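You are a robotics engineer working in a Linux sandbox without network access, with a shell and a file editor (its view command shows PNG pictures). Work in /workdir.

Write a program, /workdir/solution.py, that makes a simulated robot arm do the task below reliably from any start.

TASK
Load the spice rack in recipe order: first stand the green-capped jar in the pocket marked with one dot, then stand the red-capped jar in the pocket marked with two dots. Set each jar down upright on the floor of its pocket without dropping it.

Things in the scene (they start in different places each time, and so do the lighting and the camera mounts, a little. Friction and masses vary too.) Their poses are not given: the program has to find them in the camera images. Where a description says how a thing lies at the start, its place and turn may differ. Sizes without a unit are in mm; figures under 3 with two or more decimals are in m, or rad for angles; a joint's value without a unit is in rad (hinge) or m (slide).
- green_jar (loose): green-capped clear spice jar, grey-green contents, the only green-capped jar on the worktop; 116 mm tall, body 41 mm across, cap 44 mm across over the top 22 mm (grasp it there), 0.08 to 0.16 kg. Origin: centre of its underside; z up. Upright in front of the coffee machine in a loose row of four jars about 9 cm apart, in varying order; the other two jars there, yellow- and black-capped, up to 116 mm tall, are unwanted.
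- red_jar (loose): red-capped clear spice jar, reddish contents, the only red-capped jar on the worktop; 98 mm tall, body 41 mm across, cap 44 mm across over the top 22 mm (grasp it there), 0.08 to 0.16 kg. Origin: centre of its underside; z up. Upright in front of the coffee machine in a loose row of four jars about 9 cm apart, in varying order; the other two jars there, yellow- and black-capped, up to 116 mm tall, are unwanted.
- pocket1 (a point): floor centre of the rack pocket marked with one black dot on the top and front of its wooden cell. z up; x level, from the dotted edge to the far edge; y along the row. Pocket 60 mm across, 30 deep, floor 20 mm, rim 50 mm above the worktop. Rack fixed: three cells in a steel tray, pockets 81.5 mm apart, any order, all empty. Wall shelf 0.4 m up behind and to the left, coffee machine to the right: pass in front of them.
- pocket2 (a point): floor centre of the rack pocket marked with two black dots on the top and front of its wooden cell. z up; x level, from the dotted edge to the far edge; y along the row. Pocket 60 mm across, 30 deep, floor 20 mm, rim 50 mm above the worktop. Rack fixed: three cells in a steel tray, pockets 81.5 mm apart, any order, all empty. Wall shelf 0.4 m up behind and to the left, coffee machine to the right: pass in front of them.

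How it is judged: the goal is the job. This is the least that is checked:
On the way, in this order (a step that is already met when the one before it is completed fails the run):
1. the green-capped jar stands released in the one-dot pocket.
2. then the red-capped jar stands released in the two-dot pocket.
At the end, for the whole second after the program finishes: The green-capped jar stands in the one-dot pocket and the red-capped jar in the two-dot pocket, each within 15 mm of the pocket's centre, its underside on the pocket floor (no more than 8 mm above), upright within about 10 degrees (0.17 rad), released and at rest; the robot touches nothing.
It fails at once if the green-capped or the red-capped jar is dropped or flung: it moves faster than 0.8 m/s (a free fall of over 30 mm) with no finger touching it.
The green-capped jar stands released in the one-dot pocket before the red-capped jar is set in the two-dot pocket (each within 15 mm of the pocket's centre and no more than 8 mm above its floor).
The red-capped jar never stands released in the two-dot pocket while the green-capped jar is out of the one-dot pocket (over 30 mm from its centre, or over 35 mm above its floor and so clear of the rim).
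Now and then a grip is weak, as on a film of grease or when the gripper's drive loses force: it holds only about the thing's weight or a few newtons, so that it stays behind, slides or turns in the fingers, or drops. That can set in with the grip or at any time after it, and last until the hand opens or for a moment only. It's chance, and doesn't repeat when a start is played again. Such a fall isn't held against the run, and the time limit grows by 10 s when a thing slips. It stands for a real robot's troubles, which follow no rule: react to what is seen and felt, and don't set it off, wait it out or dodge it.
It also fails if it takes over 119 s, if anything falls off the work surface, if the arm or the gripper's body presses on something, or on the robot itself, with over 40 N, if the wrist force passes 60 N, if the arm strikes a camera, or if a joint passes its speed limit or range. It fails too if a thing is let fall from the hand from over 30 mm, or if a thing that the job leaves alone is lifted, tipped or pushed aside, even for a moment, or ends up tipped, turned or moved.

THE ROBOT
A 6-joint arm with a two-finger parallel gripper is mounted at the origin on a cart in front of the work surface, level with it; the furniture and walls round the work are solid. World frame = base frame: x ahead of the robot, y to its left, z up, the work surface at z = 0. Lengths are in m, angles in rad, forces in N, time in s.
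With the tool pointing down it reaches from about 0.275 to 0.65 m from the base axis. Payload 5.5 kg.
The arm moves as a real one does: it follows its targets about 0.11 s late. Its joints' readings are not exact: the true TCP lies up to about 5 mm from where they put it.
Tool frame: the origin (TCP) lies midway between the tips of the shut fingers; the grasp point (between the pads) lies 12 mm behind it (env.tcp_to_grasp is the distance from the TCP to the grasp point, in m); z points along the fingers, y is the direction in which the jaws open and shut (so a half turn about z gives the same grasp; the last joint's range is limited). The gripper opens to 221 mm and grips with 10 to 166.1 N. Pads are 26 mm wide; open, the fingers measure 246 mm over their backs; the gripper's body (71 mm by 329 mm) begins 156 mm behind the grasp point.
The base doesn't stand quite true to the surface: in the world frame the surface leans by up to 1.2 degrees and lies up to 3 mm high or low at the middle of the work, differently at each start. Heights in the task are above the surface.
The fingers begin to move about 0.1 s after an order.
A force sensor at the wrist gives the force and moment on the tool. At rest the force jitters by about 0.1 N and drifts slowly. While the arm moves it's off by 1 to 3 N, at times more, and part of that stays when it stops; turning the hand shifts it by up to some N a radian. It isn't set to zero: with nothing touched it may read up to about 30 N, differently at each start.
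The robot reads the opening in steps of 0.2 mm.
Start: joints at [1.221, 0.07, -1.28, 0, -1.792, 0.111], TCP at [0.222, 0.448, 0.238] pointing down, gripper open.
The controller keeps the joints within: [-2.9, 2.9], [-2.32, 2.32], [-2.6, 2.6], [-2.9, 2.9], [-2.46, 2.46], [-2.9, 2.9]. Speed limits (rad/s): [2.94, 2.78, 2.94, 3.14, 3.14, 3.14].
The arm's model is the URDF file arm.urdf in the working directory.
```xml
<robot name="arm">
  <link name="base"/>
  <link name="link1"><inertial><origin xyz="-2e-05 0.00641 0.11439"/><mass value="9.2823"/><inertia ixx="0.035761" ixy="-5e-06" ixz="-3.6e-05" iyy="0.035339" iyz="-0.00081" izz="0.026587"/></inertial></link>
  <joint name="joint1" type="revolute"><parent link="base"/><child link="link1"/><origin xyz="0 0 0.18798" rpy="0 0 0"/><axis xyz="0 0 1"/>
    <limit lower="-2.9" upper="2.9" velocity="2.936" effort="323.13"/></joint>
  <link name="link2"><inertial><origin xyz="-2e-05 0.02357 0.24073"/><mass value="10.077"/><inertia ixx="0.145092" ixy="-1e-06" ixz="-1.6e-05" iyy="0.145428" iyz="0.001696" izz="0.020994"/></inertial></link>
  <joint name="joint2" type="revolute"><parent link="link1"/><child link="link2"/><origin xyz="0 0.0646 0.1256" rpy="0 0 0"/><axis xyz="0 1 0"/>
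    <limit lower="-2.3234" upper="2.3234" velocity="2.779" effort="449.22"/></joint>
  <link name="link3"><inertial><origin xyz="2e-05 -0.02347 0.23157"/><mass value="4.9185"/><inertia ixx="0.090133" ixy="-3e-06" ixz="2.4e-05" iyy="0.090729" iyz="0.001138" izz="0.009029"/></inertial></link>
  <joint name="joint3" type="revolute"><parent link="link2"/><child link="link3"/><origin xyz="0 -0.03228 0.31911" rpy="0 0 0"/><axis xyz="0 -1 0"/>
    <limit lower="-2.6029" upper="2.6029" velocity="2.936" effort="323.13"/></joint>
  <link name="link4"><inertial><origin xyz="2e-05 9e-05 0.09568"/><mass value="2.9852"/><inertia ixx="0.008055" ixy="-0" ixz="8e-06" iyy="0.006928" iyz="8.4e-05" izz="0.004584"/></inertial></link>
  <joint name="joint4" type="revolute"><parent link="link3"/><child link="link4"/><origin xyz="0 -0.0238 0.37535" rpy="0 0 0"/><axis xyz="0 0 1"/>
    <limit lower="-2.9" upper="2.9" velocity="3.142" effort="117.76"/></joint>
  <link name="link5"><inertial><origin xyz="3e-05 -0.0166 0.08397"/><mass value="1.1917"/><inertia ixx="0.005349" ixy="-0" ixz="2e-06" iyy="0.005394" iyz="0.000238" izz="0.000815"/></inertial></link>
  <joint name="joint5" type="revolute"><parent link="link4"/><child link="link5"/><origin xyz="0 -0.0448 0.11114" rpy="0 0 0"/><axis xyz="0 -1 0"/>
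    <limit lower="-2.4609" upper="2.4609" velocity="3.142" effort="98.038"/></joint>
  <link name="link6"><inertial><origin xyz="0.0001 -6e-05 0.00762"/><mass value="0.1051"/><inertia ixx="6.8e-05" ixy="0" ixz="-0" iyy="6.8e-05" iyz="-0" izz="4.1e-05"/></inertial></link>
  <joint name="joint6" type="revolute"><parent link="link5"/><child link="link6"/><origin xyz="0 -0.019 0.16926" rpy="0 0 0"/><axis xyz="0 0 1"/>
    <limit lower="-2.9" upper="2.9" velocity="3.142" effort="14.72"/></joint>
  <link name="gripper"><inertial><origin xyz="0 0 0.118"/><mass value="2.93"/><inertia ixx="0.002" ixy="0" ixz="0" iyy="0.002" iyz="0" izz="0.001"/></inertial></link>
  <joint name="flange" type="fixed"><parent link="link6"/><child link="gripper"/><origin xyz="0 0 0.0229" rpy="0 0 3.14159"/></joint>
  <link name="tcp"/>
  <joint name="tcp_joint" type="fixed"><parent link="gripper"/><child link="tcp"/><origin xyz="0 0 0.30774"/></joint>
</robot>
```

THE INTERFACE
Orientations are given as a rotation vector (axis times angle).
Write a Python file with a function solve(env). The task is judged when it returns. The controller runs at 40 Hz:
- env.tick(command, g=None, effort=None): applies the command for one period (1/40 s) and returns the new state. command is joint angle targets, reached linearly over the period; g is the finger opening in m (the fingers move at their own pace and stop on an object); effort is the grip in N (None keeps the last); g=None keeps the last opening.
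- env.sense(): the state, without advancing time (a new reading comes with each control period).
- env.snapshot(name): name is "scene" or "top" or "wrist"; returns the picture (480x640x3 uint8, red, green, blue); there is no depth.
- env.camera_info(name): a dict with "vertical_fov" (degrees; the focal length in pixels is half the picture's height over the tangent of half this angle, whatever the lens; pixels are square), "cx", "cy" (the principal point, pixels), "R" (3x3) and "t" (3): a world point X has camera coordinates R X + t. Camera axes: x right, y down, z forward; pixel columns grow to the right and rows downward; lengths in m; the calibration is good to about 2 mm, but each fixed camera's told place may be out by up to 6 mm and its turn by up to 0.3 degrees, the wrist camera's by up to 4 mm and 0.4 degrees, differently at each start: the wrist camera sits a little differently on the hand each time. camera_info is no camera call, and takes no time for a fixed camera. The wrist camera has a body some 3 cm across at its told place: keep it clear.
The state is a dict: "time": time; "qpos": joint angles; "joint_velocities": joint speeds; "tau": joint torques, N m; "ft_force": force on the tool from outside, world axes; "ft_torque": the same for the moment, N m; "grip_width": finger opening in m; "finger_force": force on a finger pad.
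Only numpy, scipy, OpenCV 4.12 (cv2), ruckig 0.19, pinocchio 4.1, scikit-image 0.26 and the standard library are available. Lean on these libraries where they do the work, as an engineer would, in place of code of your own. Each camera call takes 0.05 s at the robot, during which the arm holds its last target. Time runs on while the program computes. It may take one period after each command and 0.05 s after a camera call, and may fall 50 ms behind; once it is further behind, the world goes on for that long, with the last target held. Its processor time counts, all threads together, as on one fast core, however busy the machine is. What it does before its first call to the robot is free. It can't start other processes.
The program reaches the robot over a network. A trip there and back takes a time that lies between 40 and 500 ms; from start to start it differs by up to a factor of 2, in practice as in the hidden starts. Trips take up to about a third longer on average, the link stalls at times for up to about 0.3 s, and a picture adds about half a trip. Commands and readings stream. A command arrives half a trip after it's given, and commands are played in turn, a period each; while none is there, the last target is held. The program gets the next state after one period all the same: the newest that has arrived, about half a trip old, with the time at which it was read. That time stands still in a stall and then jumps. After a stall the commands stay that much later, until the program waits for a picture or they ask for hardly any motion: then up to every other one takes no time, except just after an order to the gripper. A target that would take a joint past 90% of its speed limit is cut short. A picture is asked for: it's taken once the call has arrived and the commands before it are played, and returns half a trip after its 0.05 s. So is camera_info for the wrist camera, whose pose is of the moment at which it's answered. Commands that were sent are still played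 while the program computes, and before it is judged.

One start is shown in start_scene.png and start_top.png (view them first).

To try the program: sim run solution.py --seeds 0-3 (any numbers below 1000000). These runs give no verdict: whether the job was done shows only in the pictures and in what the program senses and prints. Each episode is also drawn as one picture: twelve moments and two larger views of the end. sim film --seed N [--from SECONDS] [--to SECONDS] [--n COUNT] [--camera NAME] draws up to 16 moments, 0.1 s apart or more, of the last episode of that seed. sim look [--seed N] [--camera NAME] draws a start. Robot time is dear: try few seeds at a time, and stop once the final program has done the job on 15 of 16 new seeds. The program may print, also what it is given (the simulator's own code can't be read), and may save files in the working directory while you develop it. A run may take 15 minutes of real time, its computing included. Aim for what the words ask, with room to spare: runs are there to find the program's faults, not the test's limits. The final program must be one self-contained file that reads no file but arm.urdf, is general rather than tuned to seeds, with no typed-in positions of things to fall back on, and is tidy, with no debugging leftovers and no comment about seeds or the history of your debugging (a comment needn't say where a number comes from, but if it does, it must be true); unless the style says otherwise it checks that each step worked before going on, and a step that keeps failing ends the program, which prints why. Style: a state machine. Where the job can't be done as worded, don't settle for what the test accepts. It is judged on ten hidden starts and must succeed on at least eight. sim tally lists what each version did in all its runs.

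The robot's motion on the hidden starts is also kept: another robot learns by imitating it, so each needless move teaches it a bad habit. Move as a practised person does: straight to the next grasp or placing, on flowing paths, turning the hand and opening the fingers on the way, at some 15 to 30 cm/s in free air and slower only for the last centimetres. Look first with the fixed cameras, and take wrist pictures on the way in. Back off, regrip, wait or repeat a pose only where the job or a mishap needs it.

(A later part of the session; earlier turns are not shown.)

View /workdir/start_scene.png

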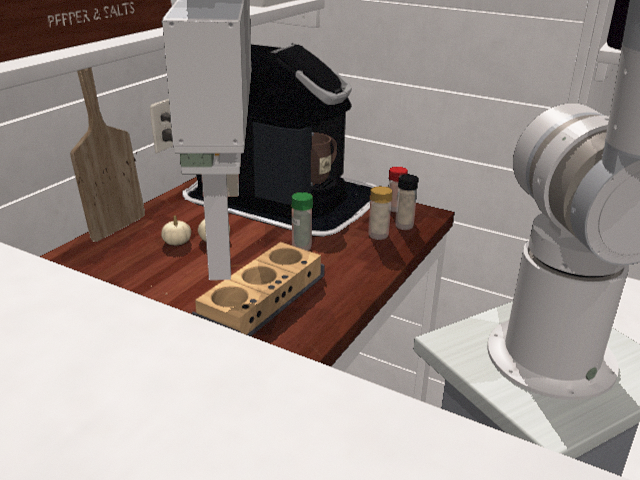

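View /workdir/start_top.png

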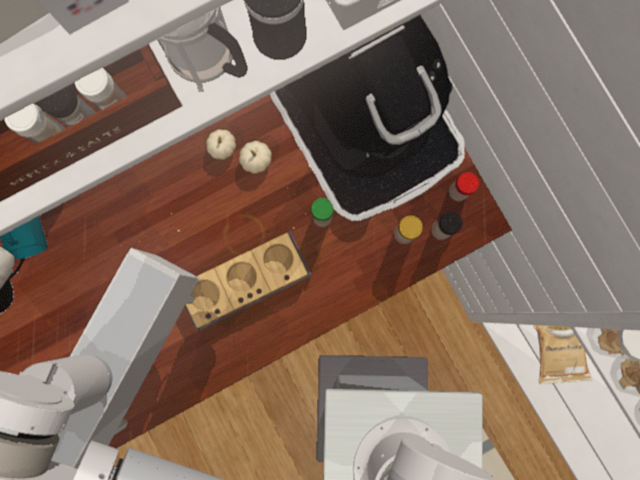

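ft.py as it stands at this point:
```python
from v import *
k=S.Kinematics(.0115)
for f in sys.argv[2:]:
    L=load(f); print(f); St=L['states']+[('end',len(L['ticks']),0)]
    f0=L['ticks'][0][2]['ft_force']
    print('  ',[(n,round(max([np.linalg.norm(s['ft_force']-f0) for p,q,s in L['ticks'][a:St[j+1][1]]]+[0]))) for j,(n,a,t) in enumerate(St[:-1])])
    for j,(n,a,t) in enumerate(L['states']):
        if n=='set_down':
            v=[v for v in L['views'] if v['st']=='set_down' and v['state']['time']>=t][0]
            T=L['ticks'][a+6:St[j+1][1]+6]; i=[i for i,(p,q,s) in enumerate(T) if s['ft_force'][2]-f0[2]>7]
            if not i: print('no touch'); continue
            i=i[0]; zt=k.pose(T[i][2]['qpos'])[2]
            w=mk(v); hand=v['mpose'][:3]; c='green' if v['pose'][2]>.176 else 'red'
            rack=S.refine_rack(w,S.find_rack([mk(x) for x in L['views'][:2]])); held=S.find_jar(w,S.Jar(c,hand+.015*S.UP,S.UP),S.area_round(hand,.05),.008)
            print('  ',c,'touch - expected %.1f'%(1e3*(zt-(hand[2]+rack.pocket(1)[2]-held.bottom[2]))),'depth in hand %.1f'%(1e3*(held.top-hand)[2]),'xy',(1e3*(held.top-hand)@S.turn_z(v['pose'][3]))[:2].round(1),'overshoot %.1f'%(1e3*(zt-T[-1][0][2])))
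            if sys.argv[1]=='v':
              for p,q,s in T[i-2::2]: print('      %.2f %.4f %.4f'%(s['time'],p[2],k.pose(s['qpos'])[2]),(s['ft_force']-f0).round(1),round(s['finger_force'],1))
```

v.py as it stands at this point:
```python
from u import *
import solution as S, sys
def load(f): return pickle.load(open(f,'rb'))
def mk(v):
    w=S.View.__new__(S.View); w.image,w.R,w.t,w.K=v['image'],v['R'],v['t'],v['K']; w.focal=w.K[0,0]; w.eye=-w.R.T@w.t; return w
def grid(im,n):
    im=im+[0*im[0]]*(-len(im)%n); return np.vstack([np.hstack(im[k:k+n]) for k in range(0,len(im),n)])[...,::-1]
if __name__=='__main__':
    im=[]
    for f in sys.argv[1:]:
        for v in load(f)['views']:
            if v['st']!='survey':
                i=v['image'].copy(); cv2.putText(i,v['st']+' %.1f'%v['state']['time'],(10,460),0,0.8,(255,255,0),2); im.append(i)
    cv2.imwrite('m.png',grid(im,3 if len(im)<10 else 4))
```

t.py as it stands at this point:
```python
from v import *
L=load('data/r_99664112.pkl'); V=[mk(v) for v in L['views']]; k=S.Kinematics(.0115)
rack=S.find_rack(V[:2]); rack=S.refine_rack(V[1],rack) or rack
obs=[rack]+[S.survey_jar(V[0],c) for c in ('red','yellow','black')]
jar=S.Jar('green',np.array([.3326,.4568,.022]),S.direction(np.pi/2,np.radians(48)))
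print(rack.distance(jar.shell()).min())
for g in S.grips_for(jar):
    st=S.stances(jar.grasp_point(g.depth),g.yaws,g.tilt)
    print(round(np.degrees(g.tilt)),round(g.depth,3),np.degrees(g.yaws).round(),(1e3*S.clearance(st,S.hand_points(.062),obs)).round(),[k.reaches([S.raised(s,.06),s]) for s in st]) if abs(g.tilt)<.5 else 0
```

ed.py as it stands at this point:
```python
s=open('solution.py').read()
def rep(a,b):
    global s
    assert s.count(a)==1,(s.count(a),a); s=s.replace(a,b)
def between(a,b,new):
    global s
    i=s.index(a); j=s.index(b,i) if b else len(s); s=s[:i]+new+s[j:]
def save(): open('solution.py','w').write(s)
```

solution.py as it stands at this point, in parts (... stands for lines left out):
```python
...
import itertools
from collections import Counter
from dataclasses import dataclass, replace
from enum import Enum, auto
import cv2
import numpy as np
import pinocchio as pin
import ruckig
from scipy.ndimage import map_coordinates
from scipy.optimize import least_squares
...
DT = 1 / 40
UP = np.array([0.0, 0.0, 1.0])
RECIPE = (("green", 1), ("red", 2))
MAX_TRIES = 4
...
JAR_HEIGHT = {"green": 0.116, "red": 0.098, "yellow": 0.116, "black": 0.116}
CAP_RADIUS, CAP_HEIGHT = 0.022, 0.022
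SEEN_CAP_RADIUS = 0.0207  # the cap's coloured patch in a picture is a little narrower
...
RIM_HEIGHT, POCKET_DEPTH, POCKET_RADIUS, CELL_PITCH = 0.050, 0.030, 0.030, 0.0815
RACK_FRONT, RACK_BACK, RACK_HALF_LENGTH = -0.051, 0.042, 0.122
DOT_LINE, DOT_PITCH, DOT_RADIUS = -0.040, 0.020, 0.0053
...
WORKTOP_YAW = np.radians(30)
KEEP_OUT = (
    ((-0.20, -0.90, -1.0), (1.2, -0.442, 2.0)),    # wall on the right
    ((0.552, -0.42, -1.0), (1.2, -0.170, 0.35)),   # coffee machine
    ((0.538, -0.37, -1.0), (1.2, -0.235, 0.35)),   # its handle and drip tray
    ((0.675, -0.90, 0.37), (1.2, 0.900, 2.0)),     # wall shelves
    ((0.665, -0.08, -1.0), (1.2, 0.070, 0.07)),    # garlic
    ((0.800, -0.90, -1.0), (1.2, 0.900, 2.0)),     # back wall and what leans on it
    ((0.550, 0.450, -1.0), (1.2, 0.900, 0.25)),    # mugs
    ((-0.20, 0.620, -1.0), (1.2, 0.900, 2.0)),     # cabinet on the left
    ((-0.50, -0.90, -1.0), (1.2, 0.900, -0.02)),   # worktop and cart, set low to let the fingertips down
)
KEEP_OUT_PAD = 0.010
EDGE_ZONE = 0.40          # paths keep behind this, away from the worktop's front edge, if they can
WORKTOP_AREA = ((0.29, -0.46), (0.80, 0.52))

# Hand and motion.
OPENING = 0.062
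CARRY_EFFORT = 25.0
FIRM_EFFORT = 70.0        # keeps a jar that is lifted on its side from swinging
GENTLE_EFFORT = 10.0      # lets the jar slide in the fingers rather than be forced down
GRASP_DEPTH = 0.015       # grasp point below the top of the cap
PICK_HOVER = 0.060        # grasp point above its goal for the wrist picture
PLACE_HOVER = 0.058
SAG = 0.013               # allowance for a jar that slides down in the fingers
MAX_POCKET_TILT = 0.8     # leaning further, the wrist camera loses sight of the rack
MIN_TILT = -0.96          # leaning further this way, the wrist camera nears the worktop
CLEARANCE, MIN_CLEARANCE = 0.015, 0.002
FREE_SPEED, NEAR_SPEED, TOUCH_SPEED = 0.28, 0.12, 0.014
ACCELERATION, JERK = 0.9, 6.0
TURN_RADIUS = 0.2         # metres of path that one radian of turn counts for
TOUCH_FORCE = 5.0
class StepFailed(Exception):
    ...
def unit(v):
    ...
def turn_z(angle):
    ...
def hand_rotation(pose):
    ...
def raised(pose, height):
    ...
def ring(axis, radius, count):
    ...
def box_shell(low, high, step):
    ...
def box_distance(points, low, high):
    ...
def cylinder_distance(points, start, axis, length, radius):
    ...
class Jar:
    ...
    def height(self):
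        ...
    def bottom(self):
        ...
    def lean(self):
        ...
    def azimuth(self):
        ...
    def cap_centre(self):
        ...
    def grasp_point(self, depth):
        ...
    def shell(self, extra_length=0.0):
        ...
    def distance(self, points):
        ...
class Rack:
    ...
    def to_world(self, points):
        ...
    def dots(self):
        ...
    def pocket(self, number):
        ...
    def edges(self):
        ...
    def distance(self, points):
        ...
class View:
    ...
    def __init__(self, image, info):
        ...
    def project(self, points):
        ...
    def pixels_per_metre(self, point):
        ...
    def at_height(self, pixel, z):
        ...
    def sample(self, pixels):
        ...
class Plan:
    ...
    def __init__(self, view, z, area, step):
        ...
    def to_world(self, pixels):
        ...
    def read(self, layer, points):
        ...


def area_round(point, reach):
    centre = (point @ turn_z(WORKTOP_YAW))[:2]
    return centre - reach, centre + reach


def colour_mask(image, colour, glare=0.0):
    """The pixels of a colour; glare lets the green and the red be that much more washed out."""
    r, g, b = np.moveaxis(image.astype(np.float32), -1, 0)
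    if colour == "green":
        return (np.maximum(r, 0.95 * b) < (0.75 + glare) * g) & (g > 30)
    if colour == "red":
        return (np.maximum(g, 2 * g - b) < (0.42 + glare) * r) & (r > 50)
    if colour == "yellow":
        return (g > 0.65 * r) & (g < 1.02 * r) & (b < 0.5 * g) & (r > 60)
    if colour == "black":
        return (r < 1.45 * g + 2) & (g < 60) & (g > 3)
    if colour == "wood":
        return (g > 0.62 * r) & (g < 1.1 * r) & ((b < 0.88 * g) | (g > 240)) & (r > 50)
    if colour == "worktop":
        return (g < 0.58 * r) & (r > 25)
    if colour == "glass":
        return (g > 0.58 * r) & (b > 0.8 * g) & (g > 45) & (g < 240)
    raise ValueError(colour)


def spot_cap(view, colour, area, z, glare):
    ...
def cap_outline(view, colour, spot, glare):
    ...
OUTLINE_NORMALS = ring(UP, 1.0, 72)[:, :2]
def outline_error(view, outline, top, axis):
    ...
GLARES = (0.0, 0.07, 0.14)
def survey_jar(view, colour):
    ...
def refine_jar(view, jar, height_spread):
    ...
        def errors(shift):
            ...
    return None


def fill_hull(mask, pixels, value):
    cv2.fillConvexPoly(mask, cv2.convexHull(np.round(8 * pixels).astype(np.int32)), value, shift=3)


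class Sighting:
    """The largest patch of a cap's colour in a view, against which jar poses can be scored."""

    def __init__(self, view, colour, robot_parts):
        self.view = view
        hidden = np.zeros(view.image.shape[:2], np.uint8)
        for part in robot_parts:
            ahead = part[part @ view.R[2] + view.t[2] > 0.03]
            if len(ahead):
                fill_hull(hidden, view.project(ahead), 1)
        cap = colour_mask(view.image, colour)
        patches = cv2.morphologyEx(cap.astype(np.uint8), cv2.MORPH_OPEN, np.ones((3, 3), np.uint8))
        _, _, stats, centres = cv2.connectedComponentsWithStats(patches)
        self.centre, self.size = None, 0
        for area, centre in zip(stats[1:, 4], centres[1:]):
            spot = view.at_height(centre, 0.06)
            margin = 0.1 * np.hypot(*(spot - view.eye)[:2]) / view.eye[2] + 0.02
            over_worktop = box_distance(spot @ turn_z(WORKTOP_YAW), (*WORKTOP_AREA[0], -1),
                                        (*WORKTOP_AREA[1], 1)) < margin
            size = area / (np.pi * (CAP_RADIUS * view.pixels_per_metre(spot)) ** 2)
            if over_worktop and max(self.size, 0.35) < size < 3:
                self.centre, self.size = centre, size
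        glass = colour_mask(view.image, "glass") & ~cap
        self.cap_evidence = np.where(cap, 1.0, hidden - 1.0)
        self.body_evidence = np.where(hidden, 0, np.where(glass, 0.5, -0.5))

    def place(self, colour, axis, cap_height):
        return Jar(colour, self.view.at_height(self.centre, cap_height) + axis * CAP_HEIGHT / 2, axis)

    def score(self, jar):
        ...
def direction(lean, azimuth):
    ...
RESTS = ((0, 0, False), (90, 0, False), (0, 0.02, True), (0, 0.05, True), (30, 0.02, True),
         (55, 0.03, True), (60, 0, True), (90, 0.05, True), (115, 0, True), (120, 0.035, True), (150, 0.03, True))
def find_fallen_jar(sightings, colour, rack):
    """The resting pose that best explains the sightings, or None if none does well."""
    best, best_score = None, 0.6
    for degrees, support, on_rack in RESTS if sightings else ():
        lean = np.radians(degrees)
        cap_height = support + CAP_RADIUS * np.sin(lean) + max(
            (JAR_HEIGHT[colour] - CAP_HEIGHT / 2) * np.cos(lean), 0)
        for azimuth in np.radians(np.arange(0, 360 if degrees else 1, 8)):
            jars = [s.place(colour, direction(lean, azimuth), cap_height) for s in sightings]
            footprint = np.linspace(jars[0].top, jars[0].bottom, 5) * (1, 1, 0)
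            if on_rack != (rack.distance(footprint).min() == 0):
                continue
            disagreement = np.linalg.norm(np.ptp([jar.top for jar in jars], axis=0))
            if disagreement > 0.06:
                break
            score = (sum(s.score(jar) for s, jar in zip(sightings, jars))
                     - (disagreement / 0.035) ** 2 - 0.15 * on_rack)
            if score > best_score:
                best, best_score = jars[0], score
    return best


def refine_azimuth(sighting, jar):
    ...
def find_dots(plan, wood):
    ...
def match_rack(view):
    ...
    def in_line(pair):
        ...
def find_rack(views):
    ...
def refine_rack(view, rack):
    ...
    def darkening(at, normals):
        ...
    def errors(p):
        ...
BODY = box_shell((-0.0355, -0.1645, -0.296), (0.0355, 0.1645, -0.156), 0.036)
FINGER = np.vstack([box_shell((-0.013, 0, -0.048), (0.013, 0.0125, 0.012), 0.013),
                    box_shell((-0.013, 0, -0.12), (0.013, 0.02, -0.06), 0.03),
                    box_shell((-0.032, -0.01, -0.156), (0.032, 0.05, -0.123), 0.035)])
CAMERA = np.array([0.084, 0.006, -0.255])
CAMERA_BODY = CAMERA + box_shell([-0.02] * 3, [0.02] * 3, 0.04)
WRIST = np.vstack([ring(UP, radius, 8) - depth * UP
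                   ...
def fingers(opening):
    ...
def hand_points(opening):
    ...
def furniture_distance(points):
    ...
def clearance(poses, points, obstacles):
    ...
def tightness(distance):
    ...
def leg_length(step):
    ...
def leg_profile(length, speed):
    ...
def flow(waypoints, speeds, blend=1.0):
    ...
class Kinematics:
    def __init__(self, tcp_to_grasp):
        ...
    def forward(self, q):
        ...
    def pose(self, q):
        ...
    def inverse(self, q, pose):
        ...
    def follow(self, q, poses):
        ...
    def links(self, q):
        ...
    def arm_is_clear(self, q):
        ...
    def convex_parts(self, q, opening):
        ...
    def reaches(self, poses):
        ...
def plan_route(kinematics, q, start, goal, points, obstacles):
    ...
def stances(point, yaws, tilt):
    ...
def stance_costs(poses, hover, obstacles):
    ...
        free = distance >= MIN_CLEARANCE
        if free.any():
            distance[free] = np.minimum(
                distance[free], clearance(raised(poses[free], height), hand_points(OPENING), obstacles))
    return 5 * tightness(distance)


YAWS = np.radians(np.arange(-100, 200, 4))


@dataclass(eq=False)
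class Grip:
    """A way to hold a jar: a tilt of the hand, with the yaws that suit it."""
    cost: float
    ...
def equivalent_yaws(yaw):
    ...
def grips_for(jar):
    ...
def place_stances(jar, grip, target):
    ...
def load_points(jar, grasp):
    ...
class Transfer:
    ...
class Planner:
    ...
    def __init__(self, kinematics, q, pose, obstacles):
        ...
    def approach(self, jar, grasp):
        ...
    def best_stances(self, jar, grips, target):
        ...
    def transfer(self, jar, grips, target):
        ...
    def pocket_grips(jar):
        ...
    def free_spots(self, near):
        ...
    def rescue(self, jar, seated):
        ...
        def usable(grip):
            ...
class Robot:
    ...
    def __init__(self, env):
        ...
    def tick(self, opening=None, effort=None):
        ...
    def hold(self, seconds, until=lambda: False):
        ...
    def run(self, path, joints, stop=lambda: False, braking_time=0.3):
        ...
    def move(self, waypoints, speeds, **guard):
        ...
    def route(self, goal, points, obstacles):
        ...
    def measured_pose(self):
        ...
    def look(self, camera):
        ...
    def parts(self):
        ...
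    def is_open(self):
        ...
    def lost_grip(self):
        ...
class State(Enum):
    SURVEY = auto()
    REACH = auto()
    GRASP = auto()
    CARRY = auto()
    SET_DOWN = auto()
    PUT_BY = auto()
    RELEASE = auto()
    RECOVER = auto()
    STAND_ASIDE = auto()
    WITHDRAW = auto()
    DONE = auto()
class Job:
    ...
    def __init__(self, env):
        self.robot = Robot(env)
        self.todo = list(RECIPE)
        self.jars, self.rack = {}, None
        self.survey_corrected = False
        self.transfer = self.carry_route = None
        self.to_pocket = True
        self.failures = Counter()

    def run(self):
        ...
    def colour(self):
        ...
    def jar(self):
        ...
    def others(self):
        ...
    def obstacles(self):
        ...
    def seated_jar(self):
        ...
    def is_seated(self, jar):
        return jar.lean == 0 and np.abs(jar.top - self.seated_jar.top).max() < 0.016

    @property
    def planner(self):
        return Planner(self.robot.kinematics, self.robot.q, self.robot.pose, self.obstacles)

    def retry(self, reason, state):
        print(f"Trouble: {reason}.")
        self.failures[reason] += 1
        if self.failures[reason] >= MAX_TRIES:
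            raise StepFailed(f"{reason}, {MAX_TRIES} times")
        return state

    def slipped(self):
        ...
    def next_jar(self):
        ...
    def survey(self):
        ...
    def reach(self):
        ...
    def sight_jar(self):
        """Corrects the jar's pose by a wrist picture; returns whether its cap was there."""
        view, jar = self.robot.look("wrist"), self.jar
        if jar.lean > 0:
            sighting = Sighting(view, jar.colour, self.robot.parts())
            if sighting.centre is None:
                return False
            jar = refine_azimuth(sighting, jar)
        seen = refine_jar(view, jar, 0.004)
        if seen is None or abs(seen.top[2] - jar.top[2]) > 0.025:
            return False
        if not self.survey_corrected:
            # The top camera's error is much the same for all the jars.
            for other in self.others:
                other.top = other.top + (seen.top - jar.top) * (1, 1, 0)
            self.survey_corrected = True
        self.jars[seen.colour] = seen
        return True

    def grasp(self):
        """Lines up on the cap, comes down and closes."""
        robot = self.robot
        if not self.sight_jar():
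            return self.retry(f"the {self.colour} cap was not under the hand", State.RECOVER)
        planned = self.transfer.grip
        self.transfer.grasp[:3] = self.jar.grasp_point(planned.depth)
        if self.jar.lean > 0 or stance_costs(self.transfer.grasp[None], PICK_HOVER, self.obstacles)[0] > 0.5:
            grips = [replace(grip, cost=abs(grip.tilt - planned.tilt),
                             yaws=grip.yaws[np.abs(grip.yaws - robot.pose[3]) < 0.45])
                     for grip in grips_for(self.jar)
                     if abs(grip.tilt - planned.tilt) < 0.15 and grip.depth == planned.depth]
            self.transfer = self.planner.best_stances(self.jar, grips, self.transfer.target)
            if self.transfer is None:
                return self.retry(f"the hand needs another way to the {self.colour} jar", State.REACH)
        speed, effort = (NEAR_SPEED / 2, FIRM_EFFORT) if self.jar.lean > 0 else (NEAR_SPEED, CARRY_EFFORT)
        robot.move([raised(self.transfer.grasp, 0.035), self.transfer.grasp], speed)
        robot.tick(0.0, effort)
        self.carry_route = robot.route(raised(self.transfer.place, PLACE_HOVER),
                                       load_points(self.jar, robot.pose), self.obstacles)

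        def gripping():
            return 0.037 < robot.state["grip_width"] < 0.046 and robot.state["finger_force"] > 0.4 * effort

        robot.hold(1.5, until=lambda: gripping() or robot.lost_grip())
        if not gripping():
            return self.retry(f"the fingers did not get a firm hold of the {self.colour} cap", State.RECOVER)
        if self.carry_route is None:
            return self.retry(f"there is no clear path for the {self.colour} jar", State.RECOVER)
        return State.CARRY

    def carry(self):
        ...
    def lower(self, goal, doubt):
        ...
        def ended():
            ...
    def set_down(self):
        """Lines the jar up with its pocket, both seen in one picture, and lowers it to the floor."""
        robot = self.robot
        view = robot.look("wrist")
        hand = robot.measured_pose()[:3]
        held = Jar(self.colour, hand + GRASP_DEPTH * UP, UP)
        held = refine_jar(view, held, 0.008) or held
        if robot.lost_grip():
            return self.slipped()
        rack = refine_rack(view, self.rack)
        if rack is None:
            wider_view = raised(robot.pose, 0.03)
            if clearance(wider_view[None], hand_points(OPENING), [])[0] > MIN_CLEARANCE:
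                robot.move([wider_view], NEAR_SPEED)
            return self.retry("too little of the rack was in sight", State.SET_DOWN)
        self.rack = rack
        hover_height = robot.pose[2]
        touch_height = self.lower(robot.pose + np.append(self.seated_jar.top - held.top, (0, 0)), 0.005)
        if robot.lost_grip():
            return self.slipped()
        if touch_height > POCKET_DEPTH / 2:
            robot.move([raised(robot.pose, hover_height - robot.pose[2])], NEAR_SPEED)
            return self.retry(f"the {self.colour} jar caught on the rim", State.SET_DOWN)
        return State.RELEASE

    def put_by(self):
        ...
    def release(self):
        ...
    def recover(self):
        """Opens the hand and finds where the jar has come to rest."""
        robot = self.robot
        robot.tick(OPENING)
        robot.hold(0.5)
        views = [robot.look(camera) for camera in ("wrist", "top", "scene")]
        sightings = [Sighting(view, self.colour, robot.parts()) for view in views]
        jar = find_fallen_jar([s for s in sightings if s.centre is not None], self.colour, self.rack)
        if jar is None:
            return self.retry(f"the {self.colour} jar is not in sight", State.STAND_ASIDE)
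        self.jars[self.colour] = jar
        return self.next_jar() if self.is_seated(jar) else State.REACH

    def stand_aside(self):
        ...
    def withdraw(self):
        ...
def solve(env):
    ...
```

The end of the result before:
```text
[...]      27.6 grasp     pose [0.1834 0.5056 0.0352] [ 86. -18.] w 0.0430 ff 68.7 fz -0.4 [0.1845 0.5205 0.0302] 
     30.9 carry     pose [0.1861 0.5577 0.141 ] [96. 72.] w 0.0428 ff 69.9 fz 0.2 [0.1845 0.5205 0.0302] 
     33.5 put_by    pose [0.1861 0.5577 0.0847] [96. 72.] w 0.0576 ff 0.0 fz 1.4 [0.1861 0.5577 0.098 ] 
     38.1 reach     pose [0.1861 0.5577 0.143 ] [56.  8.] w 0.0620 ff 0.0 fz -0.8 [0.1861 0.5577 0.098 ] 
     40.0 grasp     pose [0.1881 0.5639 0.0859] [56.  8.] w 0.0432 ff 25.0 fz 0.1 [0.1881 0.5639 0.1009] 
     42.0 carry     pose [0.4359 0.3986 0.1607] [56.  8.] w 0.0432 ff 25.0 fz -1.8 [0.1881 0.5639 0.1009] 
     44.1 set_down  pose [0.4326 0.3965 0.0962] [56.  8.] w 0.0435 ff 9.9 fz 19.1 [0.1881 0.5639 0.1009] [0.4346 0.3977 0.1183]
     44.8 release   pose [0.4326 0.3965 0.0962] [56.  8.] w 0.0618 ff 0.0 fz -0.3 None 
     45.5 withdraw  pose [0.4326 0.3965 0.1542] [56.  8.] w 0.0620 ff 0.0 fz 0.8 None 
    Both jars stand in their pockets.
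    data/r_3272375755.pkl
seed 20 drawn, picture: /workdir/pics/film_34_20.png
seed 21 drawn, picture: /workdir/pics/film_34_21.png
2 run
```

```bash
cd /workdir; python ft.py n data/r_2530395958.pkl 2>&1| head -2; cat > t.py <<'E'
from v import *
im=[]
for f,ts in [('data/r_161876822.pkl',[39.2,40.3,41.3]),('data/r_3301006280.pkl',[25.7,34.9,36]),('data/r_2530395958.pkl',[16.4,26.7,32.8])]:
    V=[v for v in load(f)['views'] if v['cam']=='wrist']
    for t in ts: im.append(min(V,key=lambda v:abs(v['state']['time']-t))['image'])
cv2.imwrite('m.png',grid(im,3))
L=load('data/r_2530395958.pkl');k=S.Kinematics(.0115)
for p,q,s in L['ticks'][::2]:
    d=s['ft_force']-L['ticks'][0][2]['ft_force']
    if np.linalg.norm(d)>9: print('%.2f %.4f %.4f'%(s['time'],p[2],k.pose(s['qpos'])[2]),d.round(),round(s['finger_force']),s['grip_width'])
E
python t.py
```

View /workdir/m.png

```text
data/r_2530395958.pkl
   [('survey', 0), ('reach', 8), ('grasp', 49), ('recover', 4), ('reach', 3), ('grasp', 3), ('carry', 6), ('put_by', 19), ('reach', 6), ('grasp', 6), ('carry', 7), ('set_down', 16), ('release', 20), ('reach', 4), ('grasp', 3), ('carry', 5), ('set_down', 19), ('release', 19), ('withdraw', 4)]
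6.37 0.1088 0.1086 [ 1.  1. 11.] 25 0.04324
6.40 0.1092 0.1086 [ 1.  1. 11.] 25 0.04324
6.47 0.1106 0.1086 [ 1.  1. 11.] 25 0.04324
6.52 0.1138 0.1086 [ 1.  1. 11.] 25 0.04324
6.57 0.1192 0.1086 [ 1.  1. 11.] 25 0.04324
6.60 0.1267 0.1086 [ 1.  1. 11.] 25 0.04324
6.65 0.1363 0.1086 [ 1.  1. 11.] 25 0.04324
6.72 0.1479 0.1086 [ 1.  1. 11.] 25 0.04324
10.52 0.1046 0.1106 [ 3.  4. 44.] 25 0.04324
10.56 0.1046 0.1092 [-0.  3. 43.] 25 0.04324
10.61 0.1046 0.1081 [-0.  4. 45.] 25 0.043475
10.64 0.1046 0.1077 [-1.  3. 46.] 25 0.043475
10.72 0.1046 0.1075 [-1.  3. 48.] 25 0.043475
10.75 0.1046 0.1075 [-1.  3. 48.] 25 0.043475
10.78 0.1046 0.1075 [-1.  3. 48.] 25 0.043475
10.87 0.1046 0.1075 [-1.  3. 49.] 25 0.043475
10.90 0.1046 0.1075 [-1.  3. 49.] 25 0.043475
10.96 0.1046 0.1075 [-1.  3. 49.] 25 0.043475
10.99 0.1046 0.1075 [-1.  3. 49.] 25 0.043475
23.48 0.0157 0.0217 [ 0. -4. 17.] 10 0.040889999999999996
23.52 0.0152 0.0214 [-2. -5. 19.] 10 0.040889999999999996
23.57 0.0152 0.0211 [-2. -4. 19.] 10 0.040889999999999996
23.62 0.0152 0.0207 [-2. -2. 19.] 10 0.040889999999999996
23.68 0.0152 0.0201 [-1. -1. 18.] 10 0.040889999999999996
23.72 0.0152 0.0196 [ 0. -1. 18.] 10 0.040889999999999996
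23.76 0.0152 0.0191 [ 1. -1. 18.] 10 0.040889999999999996
23.82 0.0152 0.0183 [ 1. -1. 19.] 10 0.040889999999999996
23.88 0.0152 0.0176 [ 2. -1. 18.] 10 0.040889999999999996
23.93 0.0152 0.0171 [ 2. -1. 18.] 10 0.040889999999999996
34.33 0.1176 0.1241 [-1. -1. 15.] 10 0.043475
34.38 0.1171 0.1241 [-2. -0. 16.] 10 0.043475
34.42 0.1171 0.1240 [-1. -1. 18.] 10 0.043475
34.45 0.1171 0.1239 [-2. -1. 19.] 10 0.043475
34.52 0.1171 0.1234 [-2. -1. 20.] 10 0.043475
34.58 0.1171 0.1227 [-2. -1. 20.] 10 0.043475
34.61 0.1171 0.1223 [-2. -1. 19.] 10 0.043475
34.68 0.1171 0.1212 [-2. -1. 19.] 10 0.043475
43.19 0.1035 0.1106 [ 0.  1. 11.] 10 0.043475
43.24 0.1030 0.1102 [-1. -1. 19.] 10 0.043475
43.29 0.1030 0.1099 [-2. -1. 19.] 10 0.043475
43.33 0.1030 0.1096 [-2. -1. 19.] 10 0.043475
43.36 0.1030 0.1092 [-2. -1. 19.] 10 0.043475
43.42 0.1030 0.1085 [-2. -1. 18.] 10 0.043475
43.49 0.1030 0.1076 [-2. -0. 18.] 10 0.043475
43.54 0.1030 0.1070 [-2.  1. 18.] 10 0.043475
```

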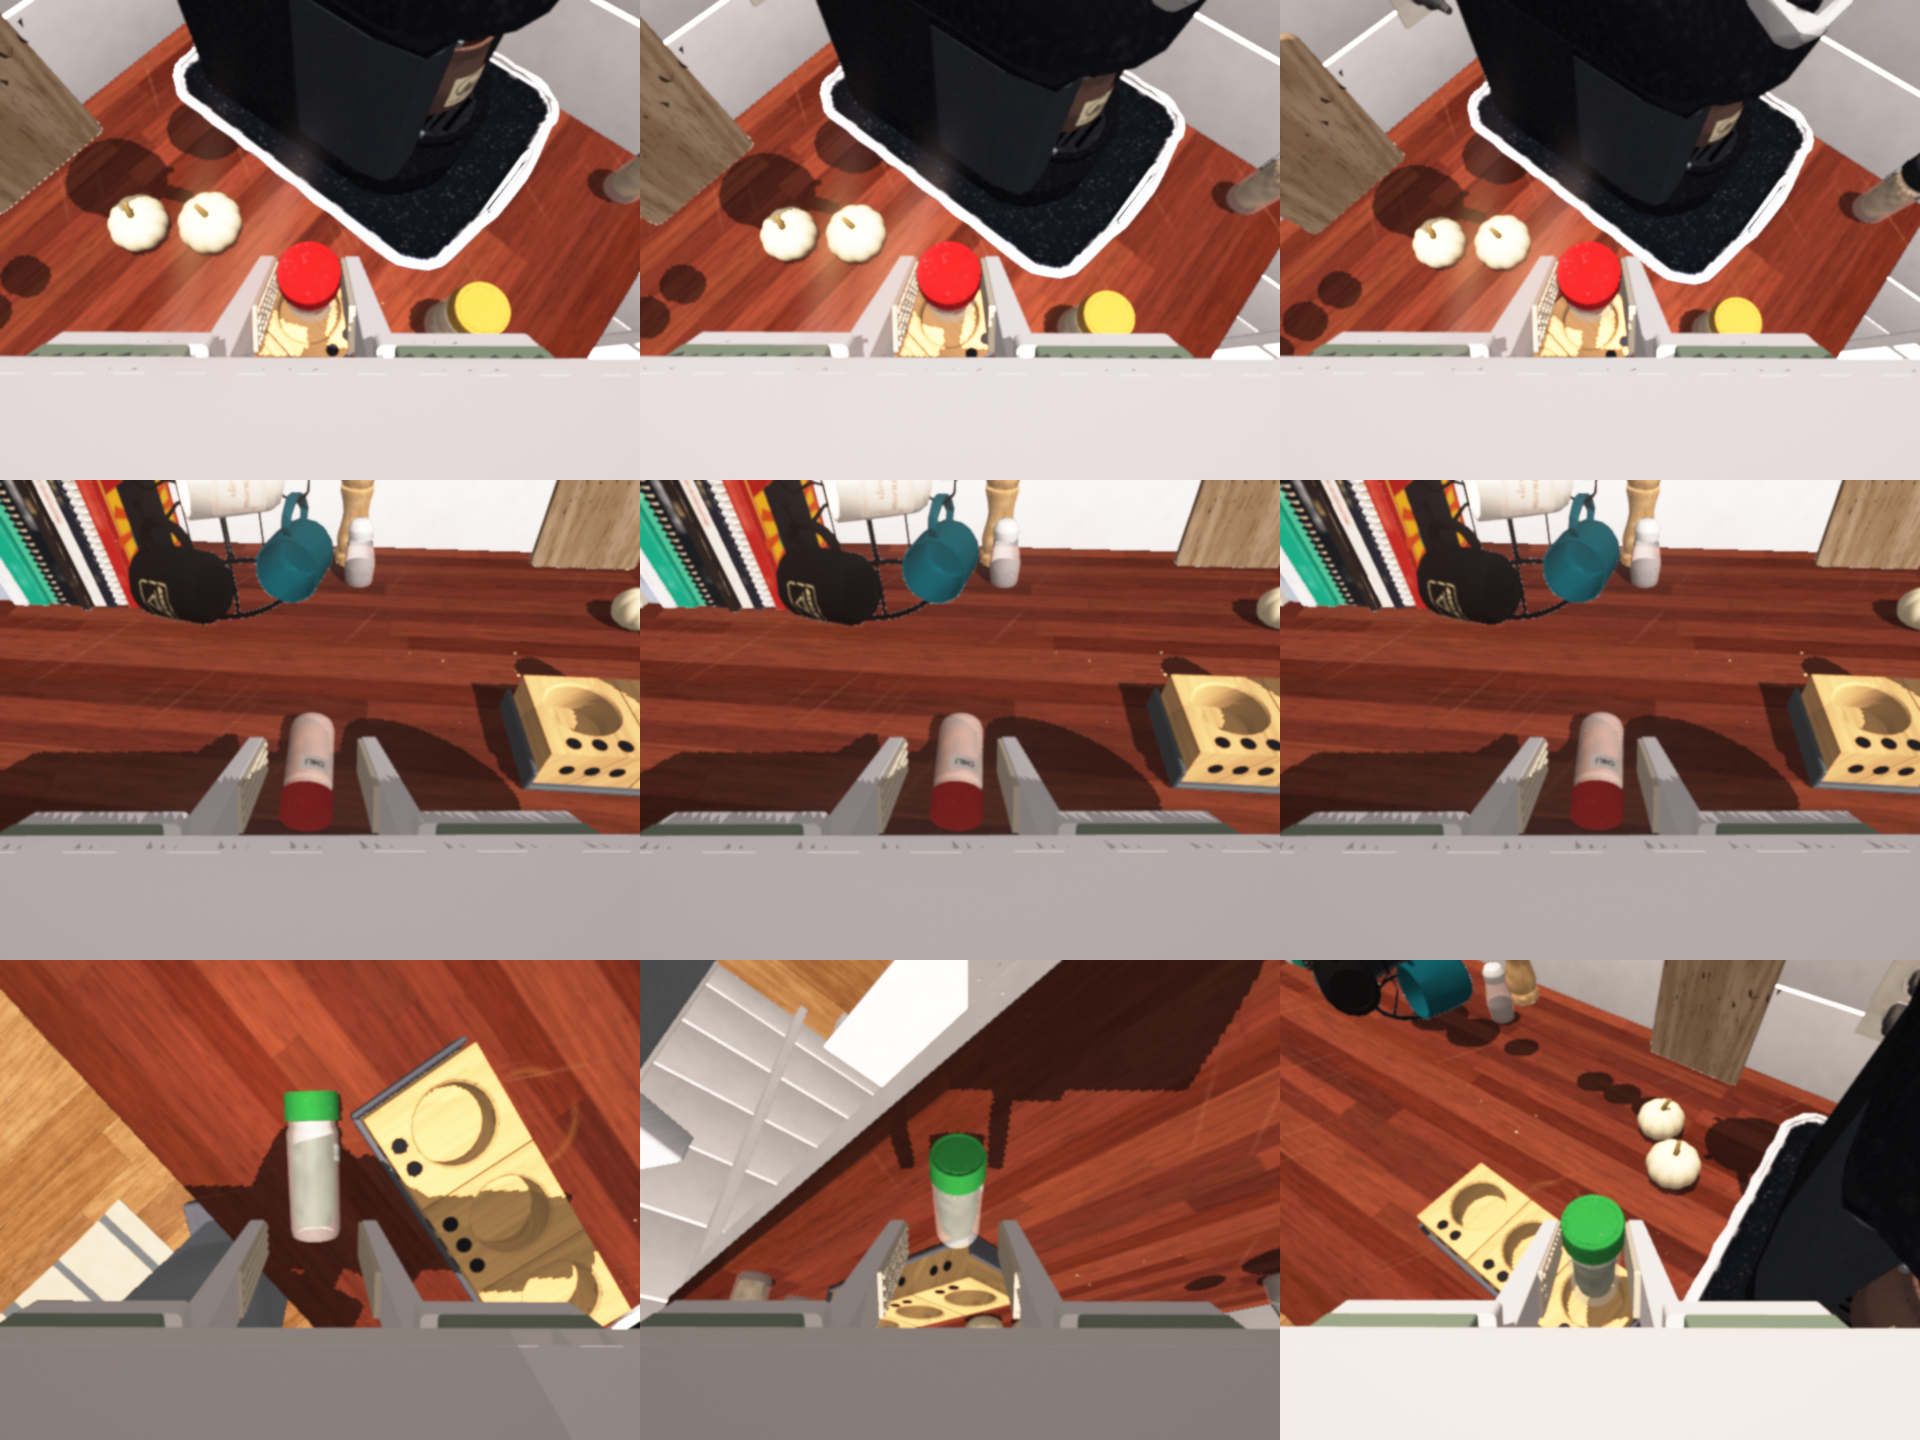

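```bash
cd /workdir; python - <<'E'
from ed import *
rep("YAWS = np.radians",'''def rack_in_sight(poses, rack, jars):
    """For poses of a hand that holds an upright jar, how well the wrist camera sees the rack's edges.

    The measure is the number of edge points in sight that face the least well covered direction.
    """
    points, normals = rack.edges()
    rotation = hand_rotation(poses[0])
    rays = (points - poses[:, None, :3]) @ rotation - CAMERA
    in_frame = (np.abs(rays[..., 1]) < 0.7 * rays[..., 2]) & (rays[..., 0] > -0.38 * rays[..., 2])
    along = CAMERA + rays[..., None, :] * np.linspace(0.35, 0.95, 14)[:, None]
    up = rotation[2]
    gaps = [box_distance(along, (-0.013, -0.04, -0.12), (0.013, 0.04, 0.012)),
            cylinder_distance(along, GRASP_DEPTH * up, -up, 0.11, CAP_RADIUS)]
    gaps += [jar.distance(along @ rotation.T + poses[:, None, None, :3])
             for jar in jars if rack.distance(jar.top * (1, 1, 0)) == 0]
    seen = in_frame & (np.min(gaps, 0).min(-1) > 0.004)
    return np.linalg.eigvalsh(np.einsum("pe,ei,ej->pij", seen, normals[:, :2], normals[:, :2]))[:, 0]


def viewpoints(hover, points, rack, jars):
    """Poses near a hover from which to see the rack and move in; the best first."""
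    offsets = np.array([(-back, side, 0) for back in (0, 0.025, 0.05, 0.075, 0.1) for side in (0, -0.035, 0.035)])
    poses = hover + np.pad(offsets @ turn_z(hover[3]).T, ((0, 0), (0, 2)))
    costs = np.linalg.norm(offsets, axis=1) + 0.006 * np.maximum(40 - rack_in_sight(poses, rack, jars), 0)
    for k in np.argsort(costs):
        if k == 0 or clearance(np.linspace(poses[k], hover, 5)[:-1], points, [rack, *jars]).min() > 0.008:
            yield poses[k]


YAWS = np.radians''')
rep('''        self.carry_route = robot.route(raised(self.transfer.place, PLACE_HOVER),
                                       load_points(self.jar, robot.pose), self.obstacles)
''','''        self.load = load_points(self.jar, robot.pose)
        hover = raised(self.transfer.place, PLACE_HOVER)
        self.carry_goals = viewpoints(hover, self.load, self.rack, self.others) if self.to_pocket else iter([hover])
        self.carry_route = self.next_carry_route()
''')
rep('''    def retry(self''','''    def next_carry_route(self):
        routes = (self.robot.route(goal, self.load, self.obstacles) for goal in self.carry_goals)
        return next(filter(None, routes), None)

    def retry(self''')
rep("self.transfer = self.carry_route = None","self.transfer = self.load = self.carry_goals = self.carry_route = None")
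between("            wider_view =","        self.rack = rack\n        hover_height",'''            self.carry_route = self.next_carry_route()
            if self.carry_route is None:
                raise StepFailed("the wrist camera cannot get a view of the rack")
            return self.retry("too little of the rack was in sight", State.CARRY)
''')
between("class Sighting","        glass = colour_mask",'''class Sighting:
    """A cap-sized patch of colour over the worktop, against which jar poses can be scored.

    Of several such patches, it is the one nearest to where the cap was last known to be.
    """

    def __init__(self, view, jar, robot_parts):
        self.view = view
        hidden = np.zeros(view.image.shape[:2], np.uint8)
        for part in robot_parts:
            ahead = part[part @ view.R[2] + view.t[2] > 0.03]
            if len(ahead):
                fill_hull(hidden, view.project(ahead), 1)
        cap = colour_mask(view.image, jar.colour)
        patches = cv2.morphologyEx(cap.astype(np.uint8), cv2.MORPH_OPEN, np.ones((3, 3), np.uint8))
        _, _, stats, centres = cv2.connectedComponentsWithStats(patches)
        self.centre, nearest = None, np.inf
        for area, centre in zip(stats[1:, 4], centres[1:]):
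            spot = view.at_height(centre, 0.06)
            size = area / (np.pi * (CAP_RADIUS * view.pixels_per_metre(spot)) ** 2)
            distance = np.linalg.norm(spot - jar.top)
            if beyond_worktop(spot) < 0.11 and 0.35 < size < 3 and distance < nearest:
                self.centre, nearest = centre, distance
''')
rep("def colour_mask(",'''def beyond_worktop(point):
    return box_distance(point @ turn_z(WORKTOP_YAW), (*WORKTOP_AREA[0], -1), (*WORKTOP_AREA[1], 1))


def colour_mask(''')
rep("if on_rack != (rack.distance(footprint).min() == 0):","if on_rack != (rack.distance(footprint).min() == 0) or beyond_worktop(footprint[2]) > 0:")
rep("Sighting(view, jar.colour, self.robot.parts())","Sighting(view, jar, self.robot.parts())")
rep("Sighting(view, self.colour, robot.parts())","Sighting(view, self.jar, robot.parts())")
rep("refine_jar(view, jar, 0.004)","refine_jar(view, jar, 0.004 if jar.lean == 0 else 0.0005)")
rep("(0.80, 0.52))","(0.80, 0.50))")
save()
E
cat > t.py <<'E'
from v import *
import time
ev=np.linalg.eigvalsh; last=[0]
def spy(a):
    r=ev(a)
    if a.ndim==2: last[0]=r[0]
    return r
np.linalg.eigvalsh=spy
for f in sorted(glob.glob('data/r_*')):
    V=load(f)['views']; rack=S.find_rack([mk(v) for v in V[:2]]); rack=S.refine_rack(mk(V[1]),rack) or rack; r0=rack
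    g=S.Jar('green',rack.pocket(1)+.116*S.UP,S.UP); seen=set()
    for v in V:
        if v['st']=='set_down' and tuple(v['pose']) not in seen:
            seen.add(tuple(v['pose']))
            jars=[] if np.linalg.norm((v['pose'][:3]-g.top)[:2])<.04 else [g]
            last[0]=0; r=S.refine_rack(mk(v),rack); a=last[0]; t=time.process_time()
            vp=next(S.viewpoints(v['pose'],S.hand_points(.044),rack,jars)); t=time.process_time()-t
            print(f[7:],np.degrees(v['pose'][3:]).round(),'pred %.0f actual %.0f'%(S.rack_in_sight(v['pose'][None],rack,jars)[0],a), r and (1e3*(r.origin-rack.origin)).round(1),'offset',(vp-v['pose'])[:3]@S.turn_z(vp[3]),round(t,3))
            rack=r or rack
E
OMP_NUM_THREADS=1 python t.py
```

```text
161876822.pkl [148. -45.] pred 105 actual 39 [ 4.  -3.6  1.4] offset [0. 0. 0.] 0.004
161876822.pkl [-20.  32.] pred 0 actual 11 None offset [-0.075 -0.035  0.   ] 0.007
161876822.pkl [-20.  32.] pred 0 actual 10 None offset [-0.1  0.   0. ] 0.007
161876822.pkl [-20.  32.] pred 0 actual 11 None offset [-0.1  0.   0. ] 0.006
161876822.pkl [-20.  32.] pred 0 actual 10 None offset [-0.1   -0.035  0.   ] 0.006
21641210.pkl [53.  0.] pred 70 actual 66 [-0.9  2.6  1. ] offset [0. 0. 0.] 0.004
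21641211.pkl [38.  8.] pred 53 actual 65 [-2.   2.9  4.2] offset [0. 0. 0.] 0.004
21641211.pkl [22.  8.] pred 39 actual 53 [1.5 1.1 0.7] offset [0. 0. 0.] 0.006
22125256.pkl [60.  0.] pred 73 actual 60 [-1.1  3.9  0.4] offset [0. 0. 0.] 0.004
22125256.pkl [-20.  40.] pred 47 actual 45 [ 4.8 -7.3  1. ] offset [0. 0. 0.] 0.006
22125257.pkl [ 8. 16.] pred 67 actual 63 [ 0.9 -0.   3.2] offset [0. 0. 0.] 0.004
22125257.pkl [ 8. 16.] pred 9 actual 34 [-0.8  1.4  0. ] offset [-0.025 -0.     0.   ] 0.007
22125260.pkl [-8. 24.] pred 37 actual 55 [-1.   3.9  0.6] offset [0. 0. 0.] 0.004
22125260.pkl [-12.  12.] pred 15 actual 27 [0.2 1.8 3.7] offset [-0.05 -0.    0.  ] 0.006
22125265.pkl [0. 8.] pred 23 actual 30 [ 0.8  2.7 -0.9] offset [-0.025  0.     0.   ] 0.004
22125265.pkl [-32.   0.] pred 38 actual 48 [ 0.8 -1.2  0.3] offset [0. 0. 0.] 0.006
22253414.pkl [52. 12.] pred 77 actual 68 [-1.6  1.4  0.3] offset [0. 0. 0.] 0.004
22502521.pkl [32.  4.] pred 88 actual 59 [ 0.3  2.2 -6. ] offset [0. 0. 0.] 0.004
22502521.pkl [-8. 16.] pred 47 actual 55 [-1.6  0.   2.4] offset [0. 0. 0.] 0.006
22502522.pkl [52.  4.] pred 74 actual 70 [-1.7  2.4  3.8] offset [0. 0. 0.] 0.004
22502522.pkl [-12.  12.] pred 16 actual 30 [4.2 3.4 3.1] offset [-0.05 -0.    0.  ] 0.006
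22515639.pkl [ 4. -0.] pred 70 actual 57 [-0.4  1.  -2.7] offset [0. 0. 0.] 0.004
22515639.pkl [4. 0.] pred 29 actual 30 [0.4 1.5 0.1] offset [-0.025  0.     0.   ] 0.006
22524144.pkl [ 4. 12.] pred 17 actual 30 [0.1 3.5 4.4] offset [-0.025 -0.     0.   ] 0.004
22524144.pkl [12.  8.] pred 58 actual 41 [-0.8 -0.6  0.6] offset [0. 0. 0.] 0.006
22524182.pkl [8. 8.] pred 87 actual 67 [-1.   3.   0.5] offset [0. 0. 0.] 0.004
22524182.pkl [8. 8.] pred 25 actual 45 [ 0.3  1.6 -2.9] offset [-0.025 -0.     0.   ] 0.006
2530395958.pkl [64. 45.] pred 50 actual 65 [ 0.9  6.5 -2.1] offset [0. 0. 0.] 0.004
2530395958.pkl [52.  4.] pred 29 actual 30 [ 0.3 -5.1 -0.6] offset [-0.025 -0.     0.   ] 0.006
2587298303.pkl [8. 8.] pred 87 actual 66 [-1.   3.   0.6] offset [0. 0. 0.] 0.004
2587298303.pkl [8. 8.] pred 25 actual 44 [ 0.1  1.7 -2.3] offset [-0.025 -0.     0.   ] 0.006
3171364709.pkl [12.  8.] pred 75 actual 67 [1.3 5.5 2.7] offset [0. 0. 0.] 0.004
3171364709.pkl [12. 12.] pred 63 actual 53 [ 0.4  0.2 -0.6] offset [0. 0. 0.] 0.006
3272375755.pkl [36. 12.] pred 75 actual 62 [-0.4  2.   0.6] offset [0. 0. 0.] 0.004
3272375755.pkl [56.  8.] pred 61 actual 49 [-1.3 -0.9  0.6] offset [0. 0. 0.] 0.006
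3301006280.pkl [52.  0.] pred 86 actual 87 [ 0.2  0.4 -2.1] offset [0. 0. 0.] 0.004
782805765.pkl [-16.  24.] pred 71 actual 62 [-1.2 -2.6 -0.9] offset [0. 0. 0.] 0.004
99664112.pkl [ 4. -0.] pred 70 actual 68 [-0.4  1.1 -3.2] offset [0. 0. 0.] 0.004
```

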